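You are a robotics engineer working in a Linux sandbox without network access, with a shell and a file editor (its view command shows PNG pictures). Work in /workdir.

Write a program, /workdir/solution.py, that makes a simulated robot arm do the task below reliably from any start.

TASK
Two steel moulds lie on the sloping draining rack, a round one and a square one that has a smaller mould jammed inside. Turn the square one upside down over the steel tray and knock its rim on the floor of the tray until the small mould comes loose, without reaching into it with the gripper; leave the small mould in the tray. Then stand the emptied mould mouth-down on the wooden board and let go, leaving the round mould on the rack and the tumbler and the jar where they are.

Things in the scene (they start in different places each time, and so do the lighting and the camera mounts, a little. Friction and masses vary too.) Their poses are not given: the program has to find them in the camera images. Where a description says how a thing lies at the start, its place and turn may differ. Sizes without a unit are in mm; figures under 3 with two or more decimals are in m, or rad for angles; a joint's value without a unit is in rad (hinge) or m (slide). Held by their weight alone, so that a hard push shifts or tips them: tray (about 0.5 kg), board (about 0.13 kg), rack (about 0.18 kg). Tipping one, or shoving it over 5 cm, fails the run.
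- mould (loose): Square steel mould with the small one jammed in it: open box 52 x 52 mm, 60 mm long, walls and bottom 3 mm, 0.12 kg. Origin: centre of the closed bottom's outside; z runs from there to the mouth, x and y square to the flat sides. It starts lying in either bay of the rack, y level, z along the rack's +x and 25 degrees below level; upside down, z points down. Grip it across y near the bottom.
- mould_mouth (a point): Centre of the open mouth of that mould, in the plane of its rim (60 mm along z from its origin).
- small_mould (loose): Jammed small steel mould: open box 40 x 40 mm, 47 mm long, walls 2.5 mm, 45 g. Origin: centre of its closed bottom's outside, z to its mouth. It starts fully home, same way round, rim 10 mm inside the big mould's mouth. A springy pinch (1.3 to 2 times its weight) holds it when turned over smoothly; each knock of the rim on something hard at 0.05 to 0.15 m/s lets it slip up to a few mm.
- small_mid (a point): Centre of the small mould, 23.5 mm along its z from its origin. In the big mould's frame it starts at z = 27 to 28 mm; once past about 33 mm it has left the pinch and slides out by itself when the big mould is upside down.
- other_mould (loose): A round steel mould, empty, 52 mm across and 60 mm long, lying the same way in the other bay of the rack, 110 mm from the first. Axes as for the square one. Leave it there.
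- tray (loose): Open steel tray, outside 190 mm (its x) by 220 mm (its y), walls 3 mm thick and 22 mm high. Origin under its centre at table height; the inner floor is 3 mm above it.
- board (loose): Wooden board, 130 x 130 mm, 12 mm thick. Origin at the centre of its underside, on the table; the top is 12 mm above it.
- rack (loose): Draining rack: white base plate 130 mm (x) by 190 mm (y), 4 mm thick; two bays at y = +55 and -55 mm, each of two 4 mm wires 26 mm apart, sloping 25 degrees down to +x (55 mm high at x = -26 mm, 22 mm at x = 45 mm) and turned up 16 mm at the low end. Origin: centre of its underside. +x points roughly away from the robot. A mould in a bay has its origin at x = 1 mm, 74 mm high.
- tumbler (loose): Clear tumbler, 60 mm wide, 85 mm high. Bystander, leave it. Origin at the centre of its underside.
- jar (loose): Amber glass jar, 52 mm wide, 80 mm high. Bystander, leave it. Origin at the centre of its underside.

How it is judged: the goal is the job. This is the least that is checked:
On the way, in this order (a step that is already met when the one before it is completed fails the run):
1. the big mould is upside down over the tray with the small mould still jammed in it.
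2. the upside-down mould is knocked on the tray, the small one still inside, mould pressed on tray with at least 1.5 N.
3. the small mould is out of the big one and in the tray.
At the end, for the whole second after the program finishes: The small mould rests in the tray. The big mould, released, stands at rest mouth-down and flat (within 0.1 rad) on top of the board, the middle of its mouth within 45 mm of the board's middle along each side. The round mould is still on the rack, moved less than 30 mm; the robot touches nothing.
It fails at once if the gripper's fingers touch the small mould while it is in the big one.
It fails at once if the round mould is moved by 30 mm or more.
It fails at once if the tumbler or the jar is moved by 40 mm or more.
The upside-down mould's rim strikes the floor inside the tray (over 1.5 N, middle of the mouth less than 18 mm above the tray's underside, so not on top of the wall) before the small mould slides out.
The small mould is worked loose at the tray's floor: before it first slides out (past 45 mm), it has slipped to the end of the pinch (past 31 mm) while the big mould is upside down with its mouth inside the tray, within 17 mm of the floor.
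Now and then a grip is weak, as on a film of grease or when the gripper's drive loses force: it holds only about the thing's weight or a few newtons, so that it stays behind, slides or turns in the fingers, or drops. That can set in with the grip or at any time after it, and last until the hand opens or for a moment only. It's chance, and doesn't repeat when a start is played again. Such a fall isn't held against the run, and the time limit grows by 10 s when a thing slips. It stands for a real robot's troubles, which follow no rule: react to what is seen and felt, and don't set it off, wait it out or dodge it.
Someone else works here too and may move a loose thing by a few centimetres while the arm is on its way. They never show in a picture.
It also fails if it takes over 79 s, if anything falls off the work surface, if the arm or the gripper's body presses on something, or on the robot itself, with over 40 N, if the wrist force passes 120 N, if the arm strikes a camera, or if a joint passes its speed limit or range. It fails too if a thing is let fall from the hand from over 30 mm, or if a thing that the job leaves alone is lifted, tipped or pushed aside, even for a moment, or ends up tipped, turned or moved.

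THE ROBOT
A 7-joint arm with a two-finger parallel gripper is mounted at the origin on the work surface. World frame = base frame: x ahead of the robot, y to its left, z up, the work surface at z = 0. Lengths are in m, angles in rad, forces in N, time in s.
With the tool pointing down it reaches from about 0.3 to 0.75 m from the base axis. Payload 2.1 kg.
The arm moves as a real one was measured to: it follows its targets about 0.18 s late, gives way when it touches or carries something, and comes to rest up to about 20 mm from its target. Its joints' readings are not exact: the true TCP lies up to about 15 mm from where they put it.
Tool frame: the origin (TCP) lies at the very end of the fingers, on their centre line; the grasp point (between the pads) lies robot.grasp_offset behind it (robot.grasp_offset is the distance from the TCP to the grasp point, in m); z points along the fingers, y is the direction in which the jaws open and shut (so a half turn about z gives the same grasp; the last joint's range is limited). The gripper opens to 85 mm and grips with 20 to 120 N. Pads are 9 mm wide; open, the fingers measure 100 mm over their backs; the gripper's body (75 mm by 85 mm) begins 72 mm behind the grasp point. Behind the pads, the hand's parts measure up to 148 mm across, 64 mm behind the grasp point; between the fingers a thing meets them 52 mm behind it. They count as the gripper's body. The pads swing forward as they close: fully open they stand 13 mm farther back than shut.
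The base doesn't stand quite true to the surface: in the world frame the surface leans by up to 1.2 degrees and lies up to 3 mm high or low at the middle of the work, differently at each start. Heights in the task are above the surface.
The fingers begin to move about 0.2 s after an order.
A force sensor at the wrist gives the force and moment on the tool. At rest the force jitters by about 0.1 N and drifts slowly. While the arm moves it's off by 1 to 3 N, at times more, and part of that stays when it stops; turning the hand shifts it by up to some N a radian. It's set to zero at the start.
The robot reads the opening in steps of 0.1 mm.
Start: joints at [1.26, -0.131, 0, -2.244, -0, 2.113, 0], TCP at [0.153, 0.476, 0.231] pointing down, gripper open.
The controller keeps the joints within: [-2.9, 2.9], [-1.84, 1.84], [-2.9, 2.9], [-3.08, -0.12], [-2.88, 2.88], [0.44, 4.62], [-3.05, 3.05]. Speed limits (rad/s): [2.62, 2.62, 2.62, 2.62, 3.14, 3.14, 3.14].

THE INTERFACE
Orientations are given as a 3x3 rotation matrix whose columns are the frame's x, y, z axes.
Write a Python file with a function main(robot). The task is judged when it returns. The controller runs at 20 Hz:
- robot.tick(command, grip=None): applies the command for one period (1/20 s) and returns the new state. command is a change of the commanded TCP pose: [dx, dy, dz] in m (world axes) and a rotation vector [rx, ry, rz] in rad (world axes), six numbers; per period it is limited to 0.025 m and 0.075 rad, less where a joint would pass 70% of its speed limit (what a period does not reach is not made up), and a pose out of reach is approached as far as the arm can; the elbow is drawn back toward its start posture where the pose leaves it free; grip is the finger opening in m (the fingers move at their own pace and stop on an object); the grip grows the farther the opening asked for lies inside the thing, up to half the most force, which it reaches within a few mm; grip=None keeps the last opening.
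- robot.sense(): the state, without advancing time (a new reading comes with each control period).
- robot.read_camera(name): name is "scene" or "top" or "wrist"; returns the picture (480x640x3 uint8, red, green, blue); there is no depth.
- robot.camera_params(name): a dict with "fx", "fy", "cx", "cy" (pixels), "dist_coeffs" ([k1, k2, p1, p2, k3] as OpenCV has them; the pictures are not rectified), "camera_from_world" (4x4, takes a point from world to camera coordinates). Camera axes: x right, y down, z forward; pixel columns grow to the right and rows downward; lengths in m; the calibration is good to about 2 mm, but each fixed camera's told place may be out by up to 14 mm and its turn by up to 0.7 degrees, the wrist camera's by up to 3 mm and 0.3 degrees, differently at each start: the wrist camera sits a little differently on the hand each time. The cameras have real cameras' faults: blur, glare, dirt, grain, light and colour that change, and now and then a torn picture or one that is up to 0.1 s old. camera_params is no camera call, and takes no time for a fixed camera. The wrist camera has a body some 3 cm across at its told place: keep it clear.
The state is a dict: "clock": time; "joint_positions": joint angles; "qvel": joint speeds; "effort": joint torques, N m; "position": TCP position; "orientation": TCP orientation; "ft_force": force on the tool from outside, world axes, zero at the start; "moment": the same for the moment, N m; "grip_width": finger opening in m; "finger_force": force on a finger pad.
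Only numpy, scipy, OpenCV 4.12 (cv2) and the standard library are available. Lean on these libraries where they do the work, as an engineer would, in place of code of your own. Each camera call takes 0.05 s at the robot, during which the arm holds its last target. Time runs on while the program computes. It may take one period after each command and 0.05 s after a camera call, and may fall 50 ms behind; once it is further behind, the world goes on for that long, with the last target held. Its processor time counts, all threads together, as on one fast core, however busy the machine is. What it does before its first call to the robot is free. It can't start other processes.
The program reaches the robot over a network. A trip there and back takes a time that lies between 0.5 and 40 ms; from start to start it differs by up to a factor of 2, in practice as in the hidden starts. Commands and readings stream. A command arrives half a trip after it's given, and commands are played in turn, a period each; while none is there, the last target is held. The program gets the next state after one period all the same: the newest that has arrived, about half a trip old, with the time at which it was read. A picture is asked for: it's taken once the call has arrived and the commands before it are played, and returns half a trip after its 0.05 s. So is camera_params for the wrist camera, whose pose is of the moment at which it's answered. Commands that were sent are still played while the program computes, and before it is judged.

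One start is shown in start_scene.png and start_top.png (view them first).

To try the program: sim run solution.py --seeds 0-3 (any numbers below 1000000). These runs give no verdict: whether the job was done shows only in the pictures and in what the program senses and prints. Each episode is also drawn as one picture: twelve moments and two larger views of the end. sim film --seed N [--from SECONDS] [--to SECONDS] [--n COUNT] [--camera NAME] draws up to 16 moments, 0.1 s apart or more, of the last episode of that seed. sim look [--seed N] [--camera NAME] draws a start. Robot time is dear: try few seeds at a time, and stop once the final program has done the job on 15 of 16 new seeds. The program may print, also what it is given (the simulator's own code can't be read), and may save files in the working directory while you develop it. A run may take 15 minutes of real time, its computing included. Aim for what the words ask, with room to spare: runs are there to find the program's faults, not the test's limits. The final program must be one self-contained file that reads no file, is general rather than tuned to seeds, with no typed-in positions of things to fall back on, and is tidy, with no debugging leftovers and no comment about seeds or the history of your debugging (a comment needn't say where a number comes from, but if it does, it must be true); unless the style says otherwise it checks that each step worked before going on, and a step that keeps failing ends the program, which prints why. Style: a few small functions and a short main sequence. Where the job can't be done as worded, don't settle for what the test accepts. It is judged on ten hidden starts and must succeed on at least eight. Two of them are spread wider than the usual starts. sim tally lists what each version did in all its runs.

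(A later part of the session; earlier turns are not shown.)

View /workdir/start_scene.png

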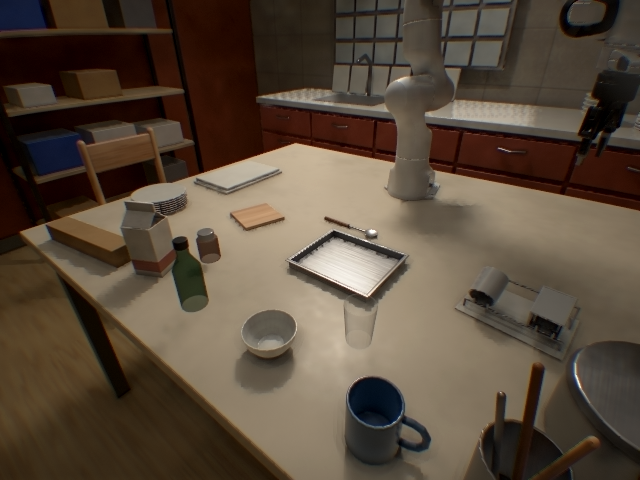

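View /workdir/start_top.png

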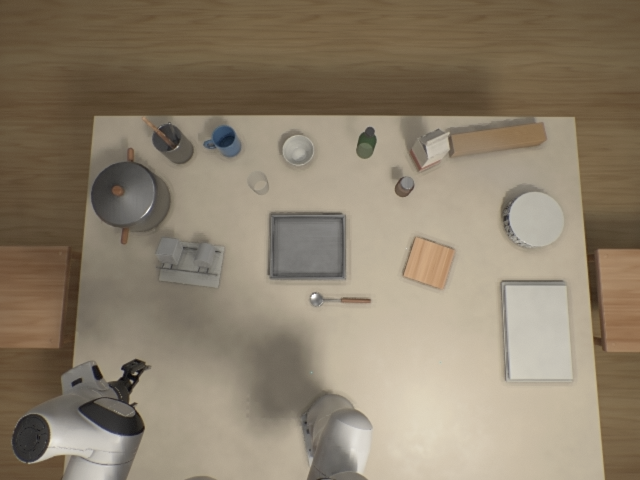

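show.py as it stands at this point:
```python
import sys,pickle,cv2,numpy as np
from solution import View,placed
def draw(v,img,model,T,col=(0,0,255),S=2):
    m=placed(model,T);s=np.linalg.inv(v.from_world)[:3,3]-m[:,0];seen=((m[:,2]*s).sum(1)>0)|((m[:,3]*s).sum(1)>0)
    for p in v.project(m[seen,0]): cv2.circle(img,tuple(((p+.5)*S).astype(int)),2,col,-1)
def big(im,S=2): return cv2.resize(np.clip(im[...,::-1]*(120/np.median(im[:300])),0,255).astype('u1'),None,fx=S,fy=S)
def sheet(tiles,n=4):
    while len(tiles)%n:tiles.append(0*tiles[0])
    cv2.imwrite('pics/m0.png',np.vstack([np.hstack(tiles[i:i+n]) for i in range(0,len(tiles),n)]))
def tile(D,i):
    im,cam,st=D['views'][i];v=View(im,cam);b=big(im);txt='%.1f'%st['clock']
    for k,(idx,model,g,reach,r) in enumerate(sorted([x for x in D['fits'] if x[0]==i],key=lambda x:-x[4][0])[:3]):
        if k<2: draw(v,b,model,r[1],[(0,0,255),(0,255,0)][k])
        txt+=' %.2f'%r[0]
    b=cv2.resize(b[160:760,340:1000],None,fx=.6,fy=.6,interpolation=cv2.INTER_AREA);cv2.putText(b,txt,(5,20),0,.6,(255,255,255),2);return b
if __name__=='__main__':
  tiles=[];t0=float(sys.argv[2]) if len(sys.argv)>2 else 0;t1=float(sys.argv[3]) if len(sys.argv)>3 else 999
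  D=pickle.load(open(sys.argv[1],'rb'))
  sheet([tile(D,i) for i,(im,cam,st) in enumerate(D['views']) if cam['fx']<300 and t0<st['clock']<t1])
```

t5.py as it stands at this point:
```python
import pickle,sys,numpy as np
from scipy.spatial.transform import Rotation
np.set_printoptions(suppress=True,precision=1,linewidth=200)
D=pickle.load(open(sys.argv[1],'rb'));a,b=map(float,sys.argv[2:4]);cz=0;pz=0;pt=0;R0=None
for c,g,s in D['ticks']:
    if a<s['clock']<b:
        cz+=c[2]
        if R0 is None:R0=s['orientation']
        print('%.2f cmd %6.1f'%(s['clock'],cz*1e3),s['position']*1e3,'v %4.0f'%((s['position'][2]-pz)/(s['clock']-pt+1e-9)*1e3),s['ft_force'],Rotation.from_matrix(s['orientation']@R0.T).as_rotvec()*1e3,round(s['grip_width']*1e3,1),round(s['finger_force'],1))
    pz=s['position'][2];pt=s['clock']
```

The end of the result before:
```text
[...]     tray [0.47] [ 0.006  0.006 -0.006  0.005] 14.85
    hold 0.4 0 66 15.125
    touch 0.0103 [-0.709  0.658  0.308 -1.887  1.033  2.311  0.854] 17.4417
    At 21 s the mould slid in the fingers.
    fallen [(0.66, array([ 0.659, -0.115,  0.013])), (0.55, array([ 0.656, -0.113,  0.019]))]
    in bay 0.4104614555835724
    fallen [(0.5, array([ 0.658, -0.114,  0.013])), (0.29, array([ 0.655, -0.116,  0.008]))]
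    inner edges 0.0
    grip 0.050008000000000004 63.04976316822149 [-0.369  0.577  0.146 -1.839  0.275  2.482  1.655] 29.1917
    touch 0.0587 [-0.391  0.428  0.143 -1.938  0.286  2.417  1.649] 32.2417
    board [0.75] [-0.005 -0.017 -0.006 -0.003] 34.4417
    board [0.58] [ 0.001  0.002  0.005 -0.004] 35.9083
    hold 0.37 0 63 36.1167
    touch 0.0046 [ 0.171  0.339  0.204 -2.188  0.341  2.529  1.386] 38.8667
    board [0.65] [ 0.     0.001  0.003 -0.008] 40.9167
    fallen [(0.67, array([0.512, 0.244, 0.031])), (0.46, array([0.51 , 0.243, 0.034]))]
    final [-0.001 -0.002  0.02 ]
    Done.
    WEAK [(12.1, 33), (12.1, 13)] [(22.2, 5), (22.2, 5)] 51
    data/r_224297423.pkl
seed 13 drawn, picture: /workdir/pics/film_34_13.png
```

```bash
cd /workdir; python3 - <<'E'
from show import *
t=[]
for f,a,b in (('224312673',3,14),('224348510',10,27),('224264437',14,40),('224297423',21,30)):
    D=pickle.load(open(f'data/r_{f}.pkl','rb'))
    t+=[tile(D,i) for i,(im,cam,st) in enumerate(D['views']) if cam['fx']<300 and a<st['clock']<b]
sheet(t,5)
E
```

View /workdir/pics/m0.png

View /workdir/pics/film_33_11.png

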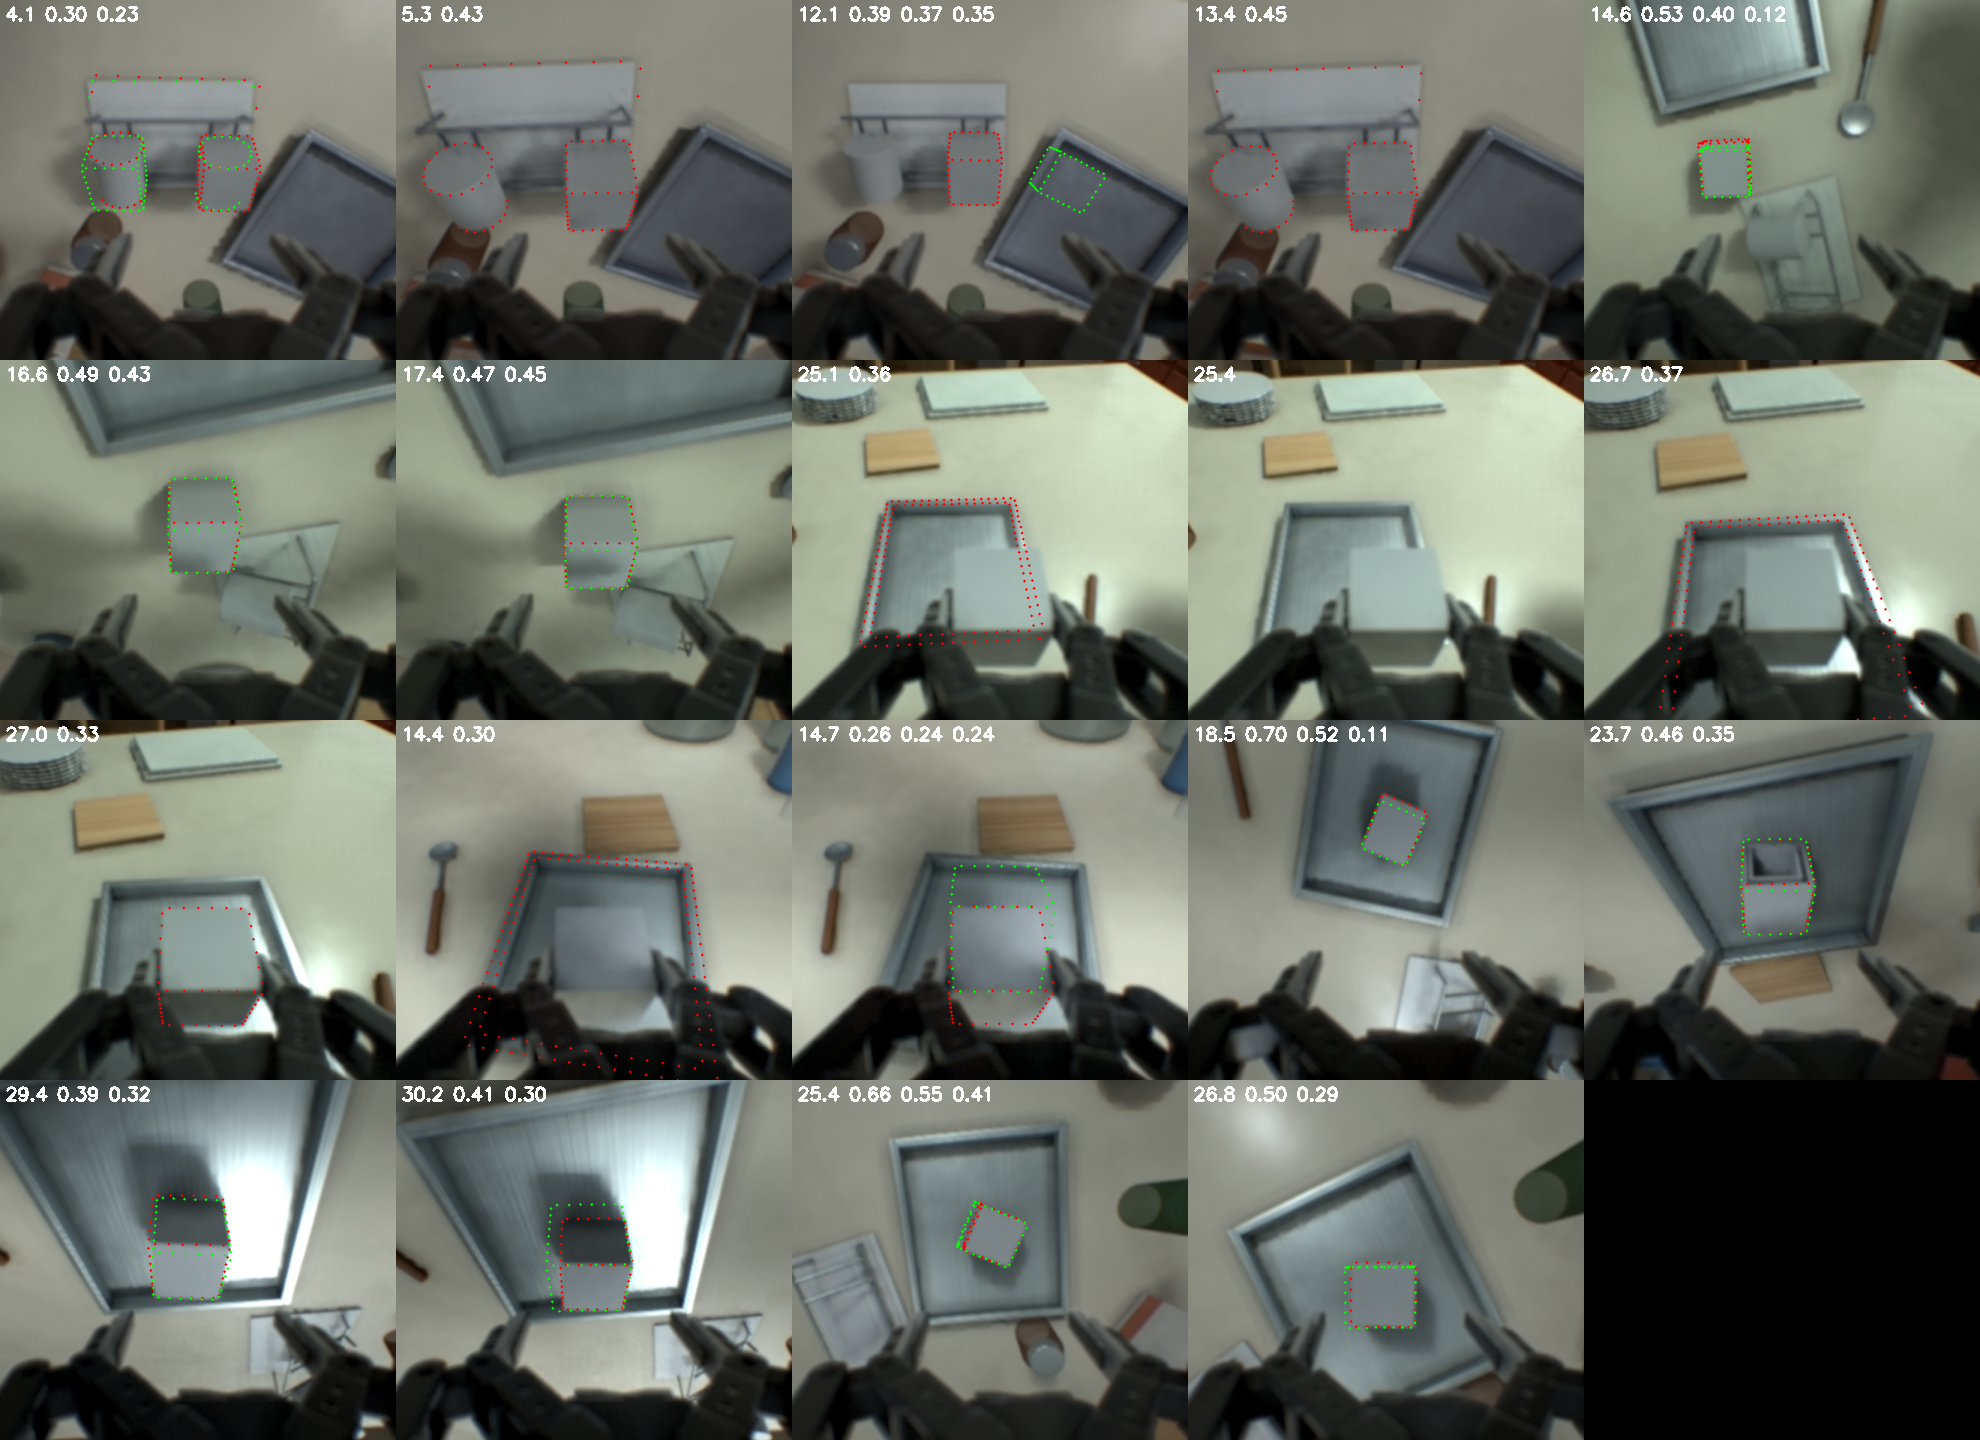

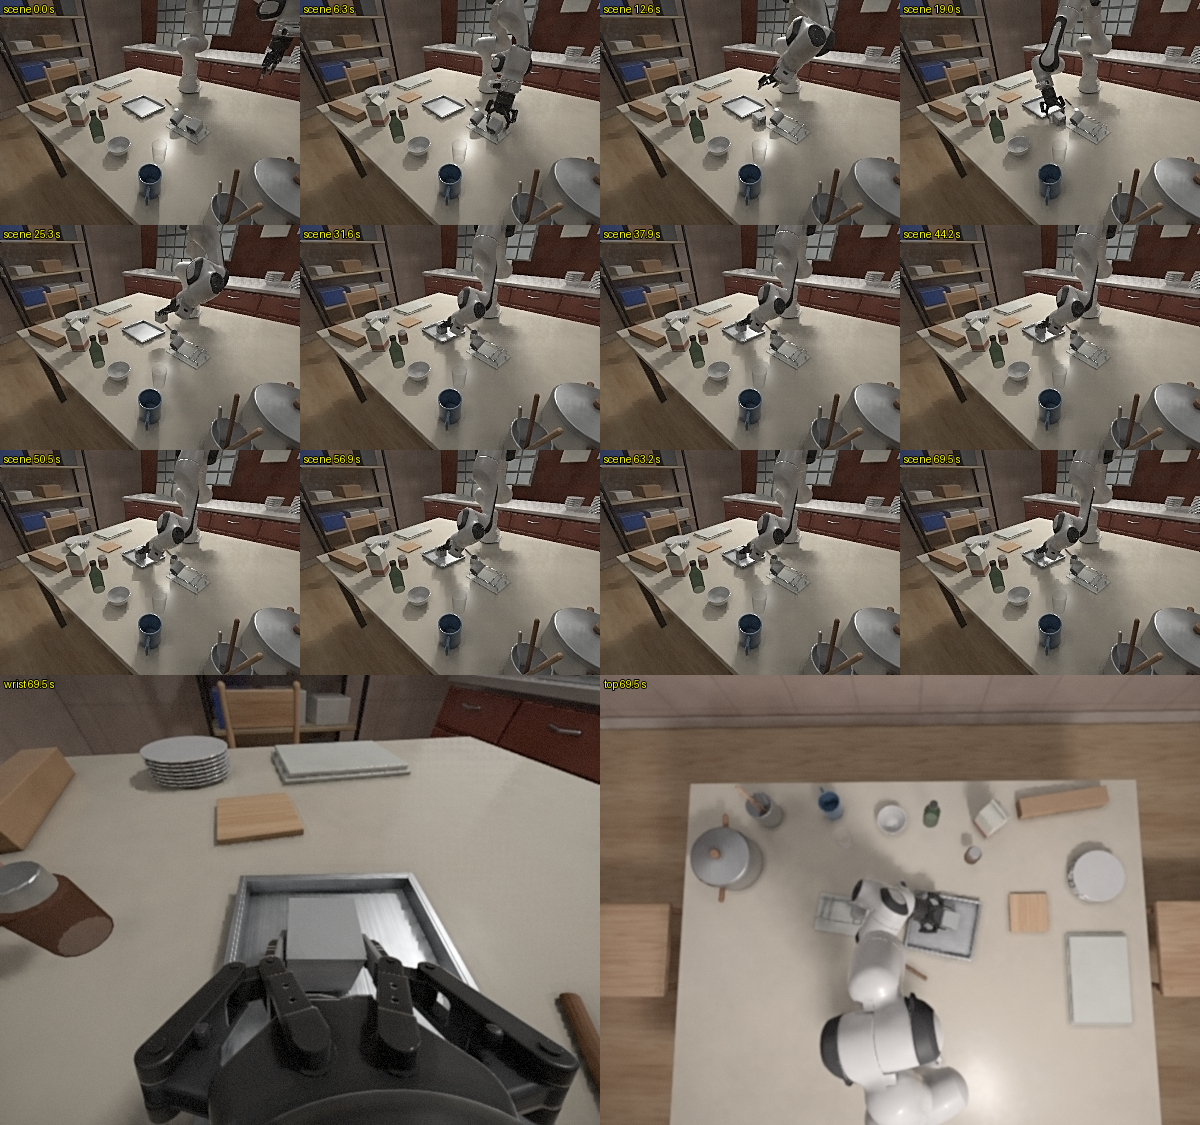

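```bash
cd /workdir; sim film --seed 11 --from 11 --to 24 --n 12 --camera wrist; python3 t5.py data/r_224348510.pkl 29.3 33
```

```text
picture: /workdir/pics/part_0_11.png
29.32 cmd   -1.6 [ 447.9 -116.8   34.7] v    5 [-1.5  5.2  4. ] [0. 0. 0.] 50.7 63.2
29.38 cmd    0.2 [ 447.9 -116.9   34.6] v   -1 [-1.1  6.5  5.9] [-1.1  0.4  0.5] 50.7 63.4
29.43 cmd    4.0 [ 447.9 -116.9   34.7] v    0 [-1.2  6.4  5.7] [-1.9  0.5  1. ] 50.7 63.5
29.48 cmd    7.9 [ 448.  -116.9   34.7] v    2 [-1.4  6.2  4.5] [-2.4  0.4  1.4] 50.7 63.4
29.52 cmd    9.7 [ 448.  -116.9   34.8] v    2 [-0.3  5.5  1.7] [-2.9  0.3  1.6] 50.7 63.2
29.57 cmd   13.8 [ 448.1 -117.1   35. ] v    2 [ 1.3  5.3 -0.6] [-3.3  0.1  1.6] 50.7 63.1
29.62 cmd   18.0 [ 448.1 -117.2   35.1] v    3 [ 1.4  5.2 -1.4] [-3.7 -0.   1.5] 50.7 63.0
29.68 cmd   22.2 [ 448.2 -117.5   35.3] v    4 [ 1.2  5.2 -1.5] [-4.3 -0.3  1.2] 50.7 63.0
29.73 cmd   26.3 [ 448.3 -117.9   35.6] v    6 [ 1.4  5.  -1.6] [-5.1 -0.7  0.9] 50.7 63.0
29.77 cmd   30.5 [ 448.6 -118.2   36.2] v   12 [ 1.3  5.2 -1.8] [-5.6 -1.9  0.6] 50.7 63.0
29.82 cmd   34.7 [ 449.3 -118.3   37.3] v   23 [ 1.6  5.3 -1.7] [-5.5 -4.5  0.4] 50.7 63.0
29.88 cmd   34.7 [ 450.4 -118.2   39.1] v   36 [ 1.3  5.4 -1.5] [-4.9 -8.4  0.1] 50.7 63.0
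29.93 cmd   34.7 [ 451.6 -118.1   41.8] v   54 [ 1.4  5.2 -1.6] [ -5.1 -12.9  -0.8] 50.7 63.0
29.98 cmd   34.7 [ 452.8 -117.9   44.9] v   62 [ 1.3  5.1 -0.5] [ -5.6 -17.6  -1.9] 50.7 63.0
30.02 cmd   34.7 [ 454.  -117.6   47.8] v   57 [ 1.   5.2 -1.1] [ -5.6 -22.2  -2.8] 50.7 63.0
30.07 cmd   34.7 [ 455.  -117.4   50.1] v   46 [ 1.2  5.  -0.6] [ -5.3 -26.   -3.4] 50.7 63.0
30.12 cmd   28.1 [ 455.7 -117.1   51.7] v   32 [ 1.4  5.2 -0.9] [ -5.  -28.8  -3.7] 50.7 63.0
30.18 cmd   21.5 [ 456.2 -116.9   52.5] v   17 [ 1.2  5.3 -0.9] [ -4.6 -30.5  -3.8] 50.7 63.0
30.23 cmd   14.9 [ 456.2 -116.9   52.6] v    1 [ 1.   5.1 -1.5] [ -4.6 -30.6  -3.7] 50.7 63.0
30.27 cmd    8.3 [ 455.7 -117.1   52. ] v  -11 [ 1.   5.2 -1.1] [ -5.2 -29.1  -3.7] 50.7 63.0
30.32 cmd    1.7 [ 454.9 -117.4   50.8] v  -25 [ 1.1  4.6 -0.4] [ -6.3 -26.2  -3.6] 50.7 63.0
30.38 cmd   -4.9 [ 453.8 -117.6   48.2] v  -52 [ 1.3  4.9 -0.6] [ -6.6 -21.9  -2.5] 50.7 63.0
30.43 cmd  -11.5 [ 452.7 -117.5   44. ] v  -84 [ 1.5  5.2 -0.6] [ -5.3 -16.7  -0. ] 50.7 63.0
30.48 cmd   -3.8 [ 451.3 -117.2   38.4] v -111 [ 0.9  5.9 -1.1] [ -2.9 -11.4   2.8] 50.7 63.0
30.52 cmd    3.9 [ 449.8 -117.4   33.5] v  -99 [-1.4 17.6 34.3] [-4.9 -7.9  3.7] 50.7 67.2
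30.57 cmd   11.6 [ 450.1 -116.7   34.3] v   16 [1.5 4.5 3.1] [-11.4  -6.9   5.7] 50.7 63.3
30.62 cmd   19.3 [ 450.3 -116.5   34.4] v    3 [-0.1  5.1  0.2] [-12.4  -7.    6.9] 50.7 63.3
30.68 cmd   27.0 [ 450.3 -116.9   34.6] v    3 [ 1.1  5.3 -1.2] [-12.8  -7.3   6.3] 50.7 63.4
30.73 cmd   34.7 [ 450.4 -117.5   34.9] v    7 [ 1.2  5.  -2. ] [-13.2  -7.9   5.2] 50.7 63.4
30.77 cmd   34.7 [ 450.9 -118.1   36. ] v   22 [ 0.6  4.9 -2.8] [-13.  -10.3   3.7] 50.7 63.4
30.82 cmd   34.7 [ 452.  -118.5   38.4] v   48 [ 0.8  4.9 -2. ] [-12.9 -14.7   1.8] 50.7 63.4
30.88 cmd   34.7 [ 453.3 -118.8   41.9] v   70 [ 1.2  5.1 -1.4] [-13.1 -20.   -0.3] 50.7 63.3
30.93 cmd   34.7 [ 454.8 -118.8   45.5] v   72 [ 1.7  4.8 -1.7] [-12.6 -24.8  -1.4] 50.7 63.3
30.98 cmd   34.7 [ 456.2 -118.6   48.7] v   64 [ 1.2  4.8 -1.1] [-11.6 -28.9  -1.7] 50.7 63.3
31.02 cmd   34.7 [ 457.3 -118.3   51.2] v   49 [ 1.5  4.9 -0.9] [-10.5 -32.   -1.7] 50.7 63.3
31.07 cmd   28.1 [ 458.1 -118.    52.8] v   33 [ 1.3  5.2 -1. ] [ -9.7 -34.3  -1.5] 50.7 63.3
31.12 cmd   21.5 [ 458.6 -117.9   53.7] v   17 [ 1.5  5.4 -0.8] [ -9.2 -35.6  -1.4] 50.7 63.3
31.18 cmd   14.9 [ 458.5 -117.8   53.7] v   -0 [ 1.3  5.4 -1.1] [ -9.2 -35.5  -1.3] 50.7 63.3
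31.23 cmd    8.3 [ 457.7 -118.    53. ] v  -12 [ 1.5  5.2 -1.2] [ -9.8 -33.6  -1.3] 50.7 63.3
31.27 cmd    1.7 [ 456.5 -118.3   51.7] v  -28 [ 1.2  5.4 -0.5] [-11. -30.  -1.] 50.7 63.3
31.32 cmd   -4.9 [ 455.4 -118.5   48.9] v  -55 [ 1.9  4.6 -0.3] [-11.2 -25.6   0.2] 50.7 63.3
31.38 cmd  -11.5 [ 454.3 -118.4   44.6] v  -86 [ 1.6  5.  -0.5] [ -9.8 -20.3   2.9] 50.7 63.3
31.43 cmd   -3.8 [ 452.9 -118.    39. ] v -112 [ 1.5  4.6 -1.1] [ -7.3 -14.4   6.3] 50.7 63.3
31.48 cmd    3.9 [ 451.5 -117.9   33.2] v -115 [ 1.8 17.6 41.8] [ -7.1 -10.    8.7] 50.7 67.8
31.52 cmd   11.6 [ 451.7 -117.7   34. ] v   16 [1.4 3.5 4.3] [-15.2  -7.3  11.5] 50.7 63.7
31.57 cmd   19.3 [ 451.8 -117.6   34.2] v    4 [ 0.1  5.1 -0.4] [-16.5  -7.2  12.3] 50.7 63.6
31.62 cmd   27.0 [ 451.8 -118.    34.3] v    2 [ 1.2  5.2 -1.5] [-16.9  -7.4  11.6] 50.7 63.7
31.68 cmd   34.7 [ 451.9 -118.5   34.7] v    7 [ 1.2  5.2 -2.2] [-17.1  -8.1  10.6] 50.7 63.7
31.73 cmd   34.7 [ 452.5 -118.9   35.9] v   24 [ 1.1  5.4 -2.1] [-16.6 -10.8   9.3] 50.7 63.7
31.77 cmd   34.7 [ 453.6 -119.3   38.5] v   52 [ 1.1  4.9 -2.5] [-16.5 -15.3   7.3] 50.7 63.7
31.82 cmd   34.7 [ 454.9 -119.5   42.2] v   74 [ 0.8  5.1 -1.2] [-16.8 -20.7   4.9] 50.7 63.7
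31.88 cmd   34.7 [ 456.4 -119.5   46. ] v   76 [ 1.   5.3 -1.5] [-16.4 -25.8   3.5] 50.7 63.7
31.93 cmd   34.7 [ 457.8 -119.2   49.3] v   66 [ 1.3  5.  -1.3] [-15.4 -30.1   3. ] 50.7 63.7
31.98 cmd   34.7 [ 458.9 -118.9   51.9] v   51 [ 1.7  5.2 -0.6] [-14.1 -33.3   2.6] 50.7 63.7
32.02 cmd   28.1 [ 459.6 -118.6   53.5] v   33 [ 1.5  5.6 -1. ] [-13.  -35.5   2.4] 50.7 63.7
32.08 cmd   21.5 [ 460.  -118.4   54.3] v   16 [ 1.2  5.4 -0.8] [-12.3 -36.9   2.2] 50.7 63.7
32.12 cmd   14.9 [ 459.9 -118.4   54.3] v   -1 [ 1.7  5.3 -0.9] [-12.2 -36.7   2. ] 50.7 63.7
32.17 cmd    8.3 [ 458.9 -118.6   53.6] v  -13 [ 1.2  5.1 -0.5] [-12.7 -34.6   1.7] 50.7 63.7
32.23 cmd    1.7 [ 457.4 -119.    52.2] v  -29 [ 0.7  4.7 -0. ] [-13.7 -30.8   1.7] 50.7 63.7
32.27 cmd   -4.9 [ 456.2 -119.1   49.3] v  -57 [ 1.1  4.7 -0.7] [-13.7 -26.2   2.8] 50.7 63.7
32.33 cmd  -11.5 [ 455.1 -118.9   45. ] v  -87 [ 1.8  4.5 -1. ] [-12.1 -21.    5.5] 50.7 63.7
32.38 cmd  -18.1 [ 453.8 -118.6   39.3] v -112 [ 1.5  4.8 -0.7] [ -9.7 -15.2   9. ] 50.7 63.7
32.42 cmd   -9.3 [ 452.3 -118.3   33. ] v -126 [ 3.5 16.8 33. ] [ -7.8 -10.7  11.4] 50.7 67.5
32.48 cmd   -0.5 [ 452.6 -118.2   33.7] v   14 [ 0.1  4.8 12. ] [-18.3  -9.2  13.1] 50.7 64.2
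32.52 cmd    8.3 [ 452.6 -118.2   33.9] v    4 [0.7 6.1 9.4] [-21.9  -8.9  13.3] 50.7 64.3
32.58 cmd   17.1 [ 452.6 -118.3   34.1] v    2 [-0.2  7.1  6.3] [-22.1  -9.2  12.9] 50.7 64.2
32.62 cmd   25.9 [ 452.6 -118.3   34.2] v    3 [0.2 5.9 0.7] [-21.7  -9.7  12.1] 50.7 63.9
32.67 cmd   34.7 [ 452.7 -118.4   34.6] v    7 [ 0.5  5.  -2.3] [-21.1 -10.7  10.7] 50.7 63.8
32.73 cmd   34.7 [ 453.3 -118.6   35.7] v   22 [ 0.5  5.1 -2.9] [-20.3 -13.3   9.4] 50.7 63.8
32.77 cmd   34.7 [ 454.4 -118.9   38.3] v   52 [ 0.8  5.  -2.7] [-20.  -17.9   7.4] 50.7 63.8
32.83 cmd   34.7 [ 455.8 -119.2   42. ] v   75 [ 1.2  5.  -2.1] [-20.  -22.8   5.5] 50.7 63.8
32.88 cmd   34.7 [ 457.3 -119.2   45.9] v   78 [ 1.5  5.2 -1.4] [-19.1 -27.2   4.2] 50.7 63.8
32.92 cmd   34.7 [ 458.6 -119.    49.4] v   69 [ 1.6  5.4 -1.4] [-17.7 -31.    3.5] 50.7 63.7
32.98 cmd   34.7 [ 459.7 -118.6   52. ] v   53 [ 1.2  5.  -1.2] [-16.1 -34.    3.1] 50.7 63.7
```

View /workdir/pics/part_0_11.png

```bash
cd /workdir; python3 - <<'E'
from show import *
D=pickle.load(open(f'data/r_224348510.pkl','rb'))
t=[big(im,4)[500:1400,850:1750] for (im,cam,st) in D['views'] if cam['fx']<300 and 14<st['clock']<26][:4]
sheet(t,2)
E
cat solution.py rec.py > dev.py; sim run dev.py --seeds 11
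```

View /workdir/pics/m0.png

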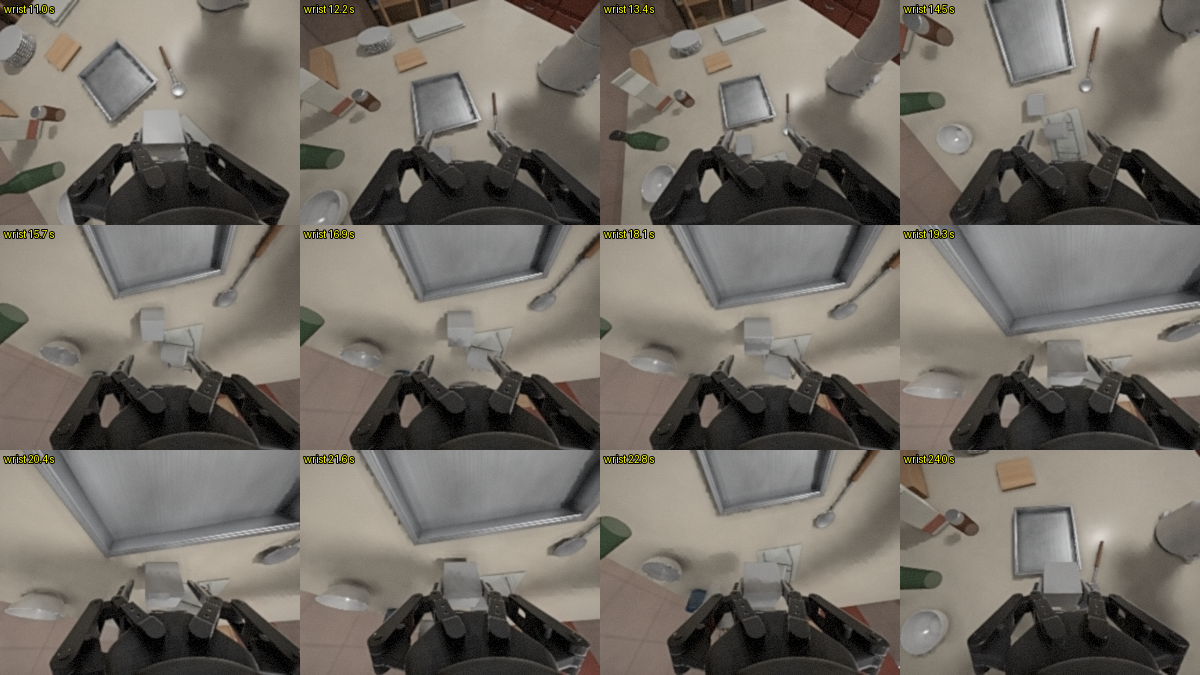

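```text
seed 11: ran (38.93 s, 0.99 s of it while the program computed)
  peaks (forces smoothed over 0.04 s; joint_speed as a share of its limit): {'wrist_N': 22.82, 'joint_speed': 0.29}
  printed:
    survey [0.981 0.928 0.893] [array([ 0.468, -0.392]), array([ 0.424, -0.104]), array([0.46 , 0.232])]
    rack [0.41, 0.19] [ 0.028  0.002 -0.001 -0.008] 3.2
    rack [0.4] [-0.002  0.002 -0.001 -0.002] 4.575
    grip 0.050806000000000004 62.26834910507023 [ 0.69   0.329 -0.154 -2.261 -0.346  2.764  1.049] 7.9
    tray [0.43] [ 0.029  0.002 -0.005 -0.008] 12.45
    tray [0.4] [-0.001 -0.001  0.001  0.003] 14.0083
    hold 0.31 0 62 14.2833
    touch -0.0024 [ 0.404  0.443 -0.255 -2.267 -0.833  2.119 -0.525] 17.35
    touch 0.0426 [ 0.4    0.392 -0.23  -2.193 -0.788  2.002 -0.622] 28.8
    board [0.46] [ 0.029 -0.01  -0.     0.003] 30.7
    board [0.38] [-0.001  0.003  0.004  0.021] 32.225
    hold 0.3 0 62 32.4333
    touch -0.0086 [-0.043  0.667 -0.405 -1.92  -0.93   2.315 -0.851] 35.3
    board [0.3] [-0.001 -0.002 -0.005 -0.028] 37.25
    fallen [(0.58, array([ 0.5  , -0.396,  0.016])), (0.4, array([ 0.494, -0.405, -0.002]))]
    final [0.005 0.005 0.018]
    Done.
    data/r_224495080.pkl
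seed 11 drawn, picture: /workdir/pics/film_35_11.png
1 run
```

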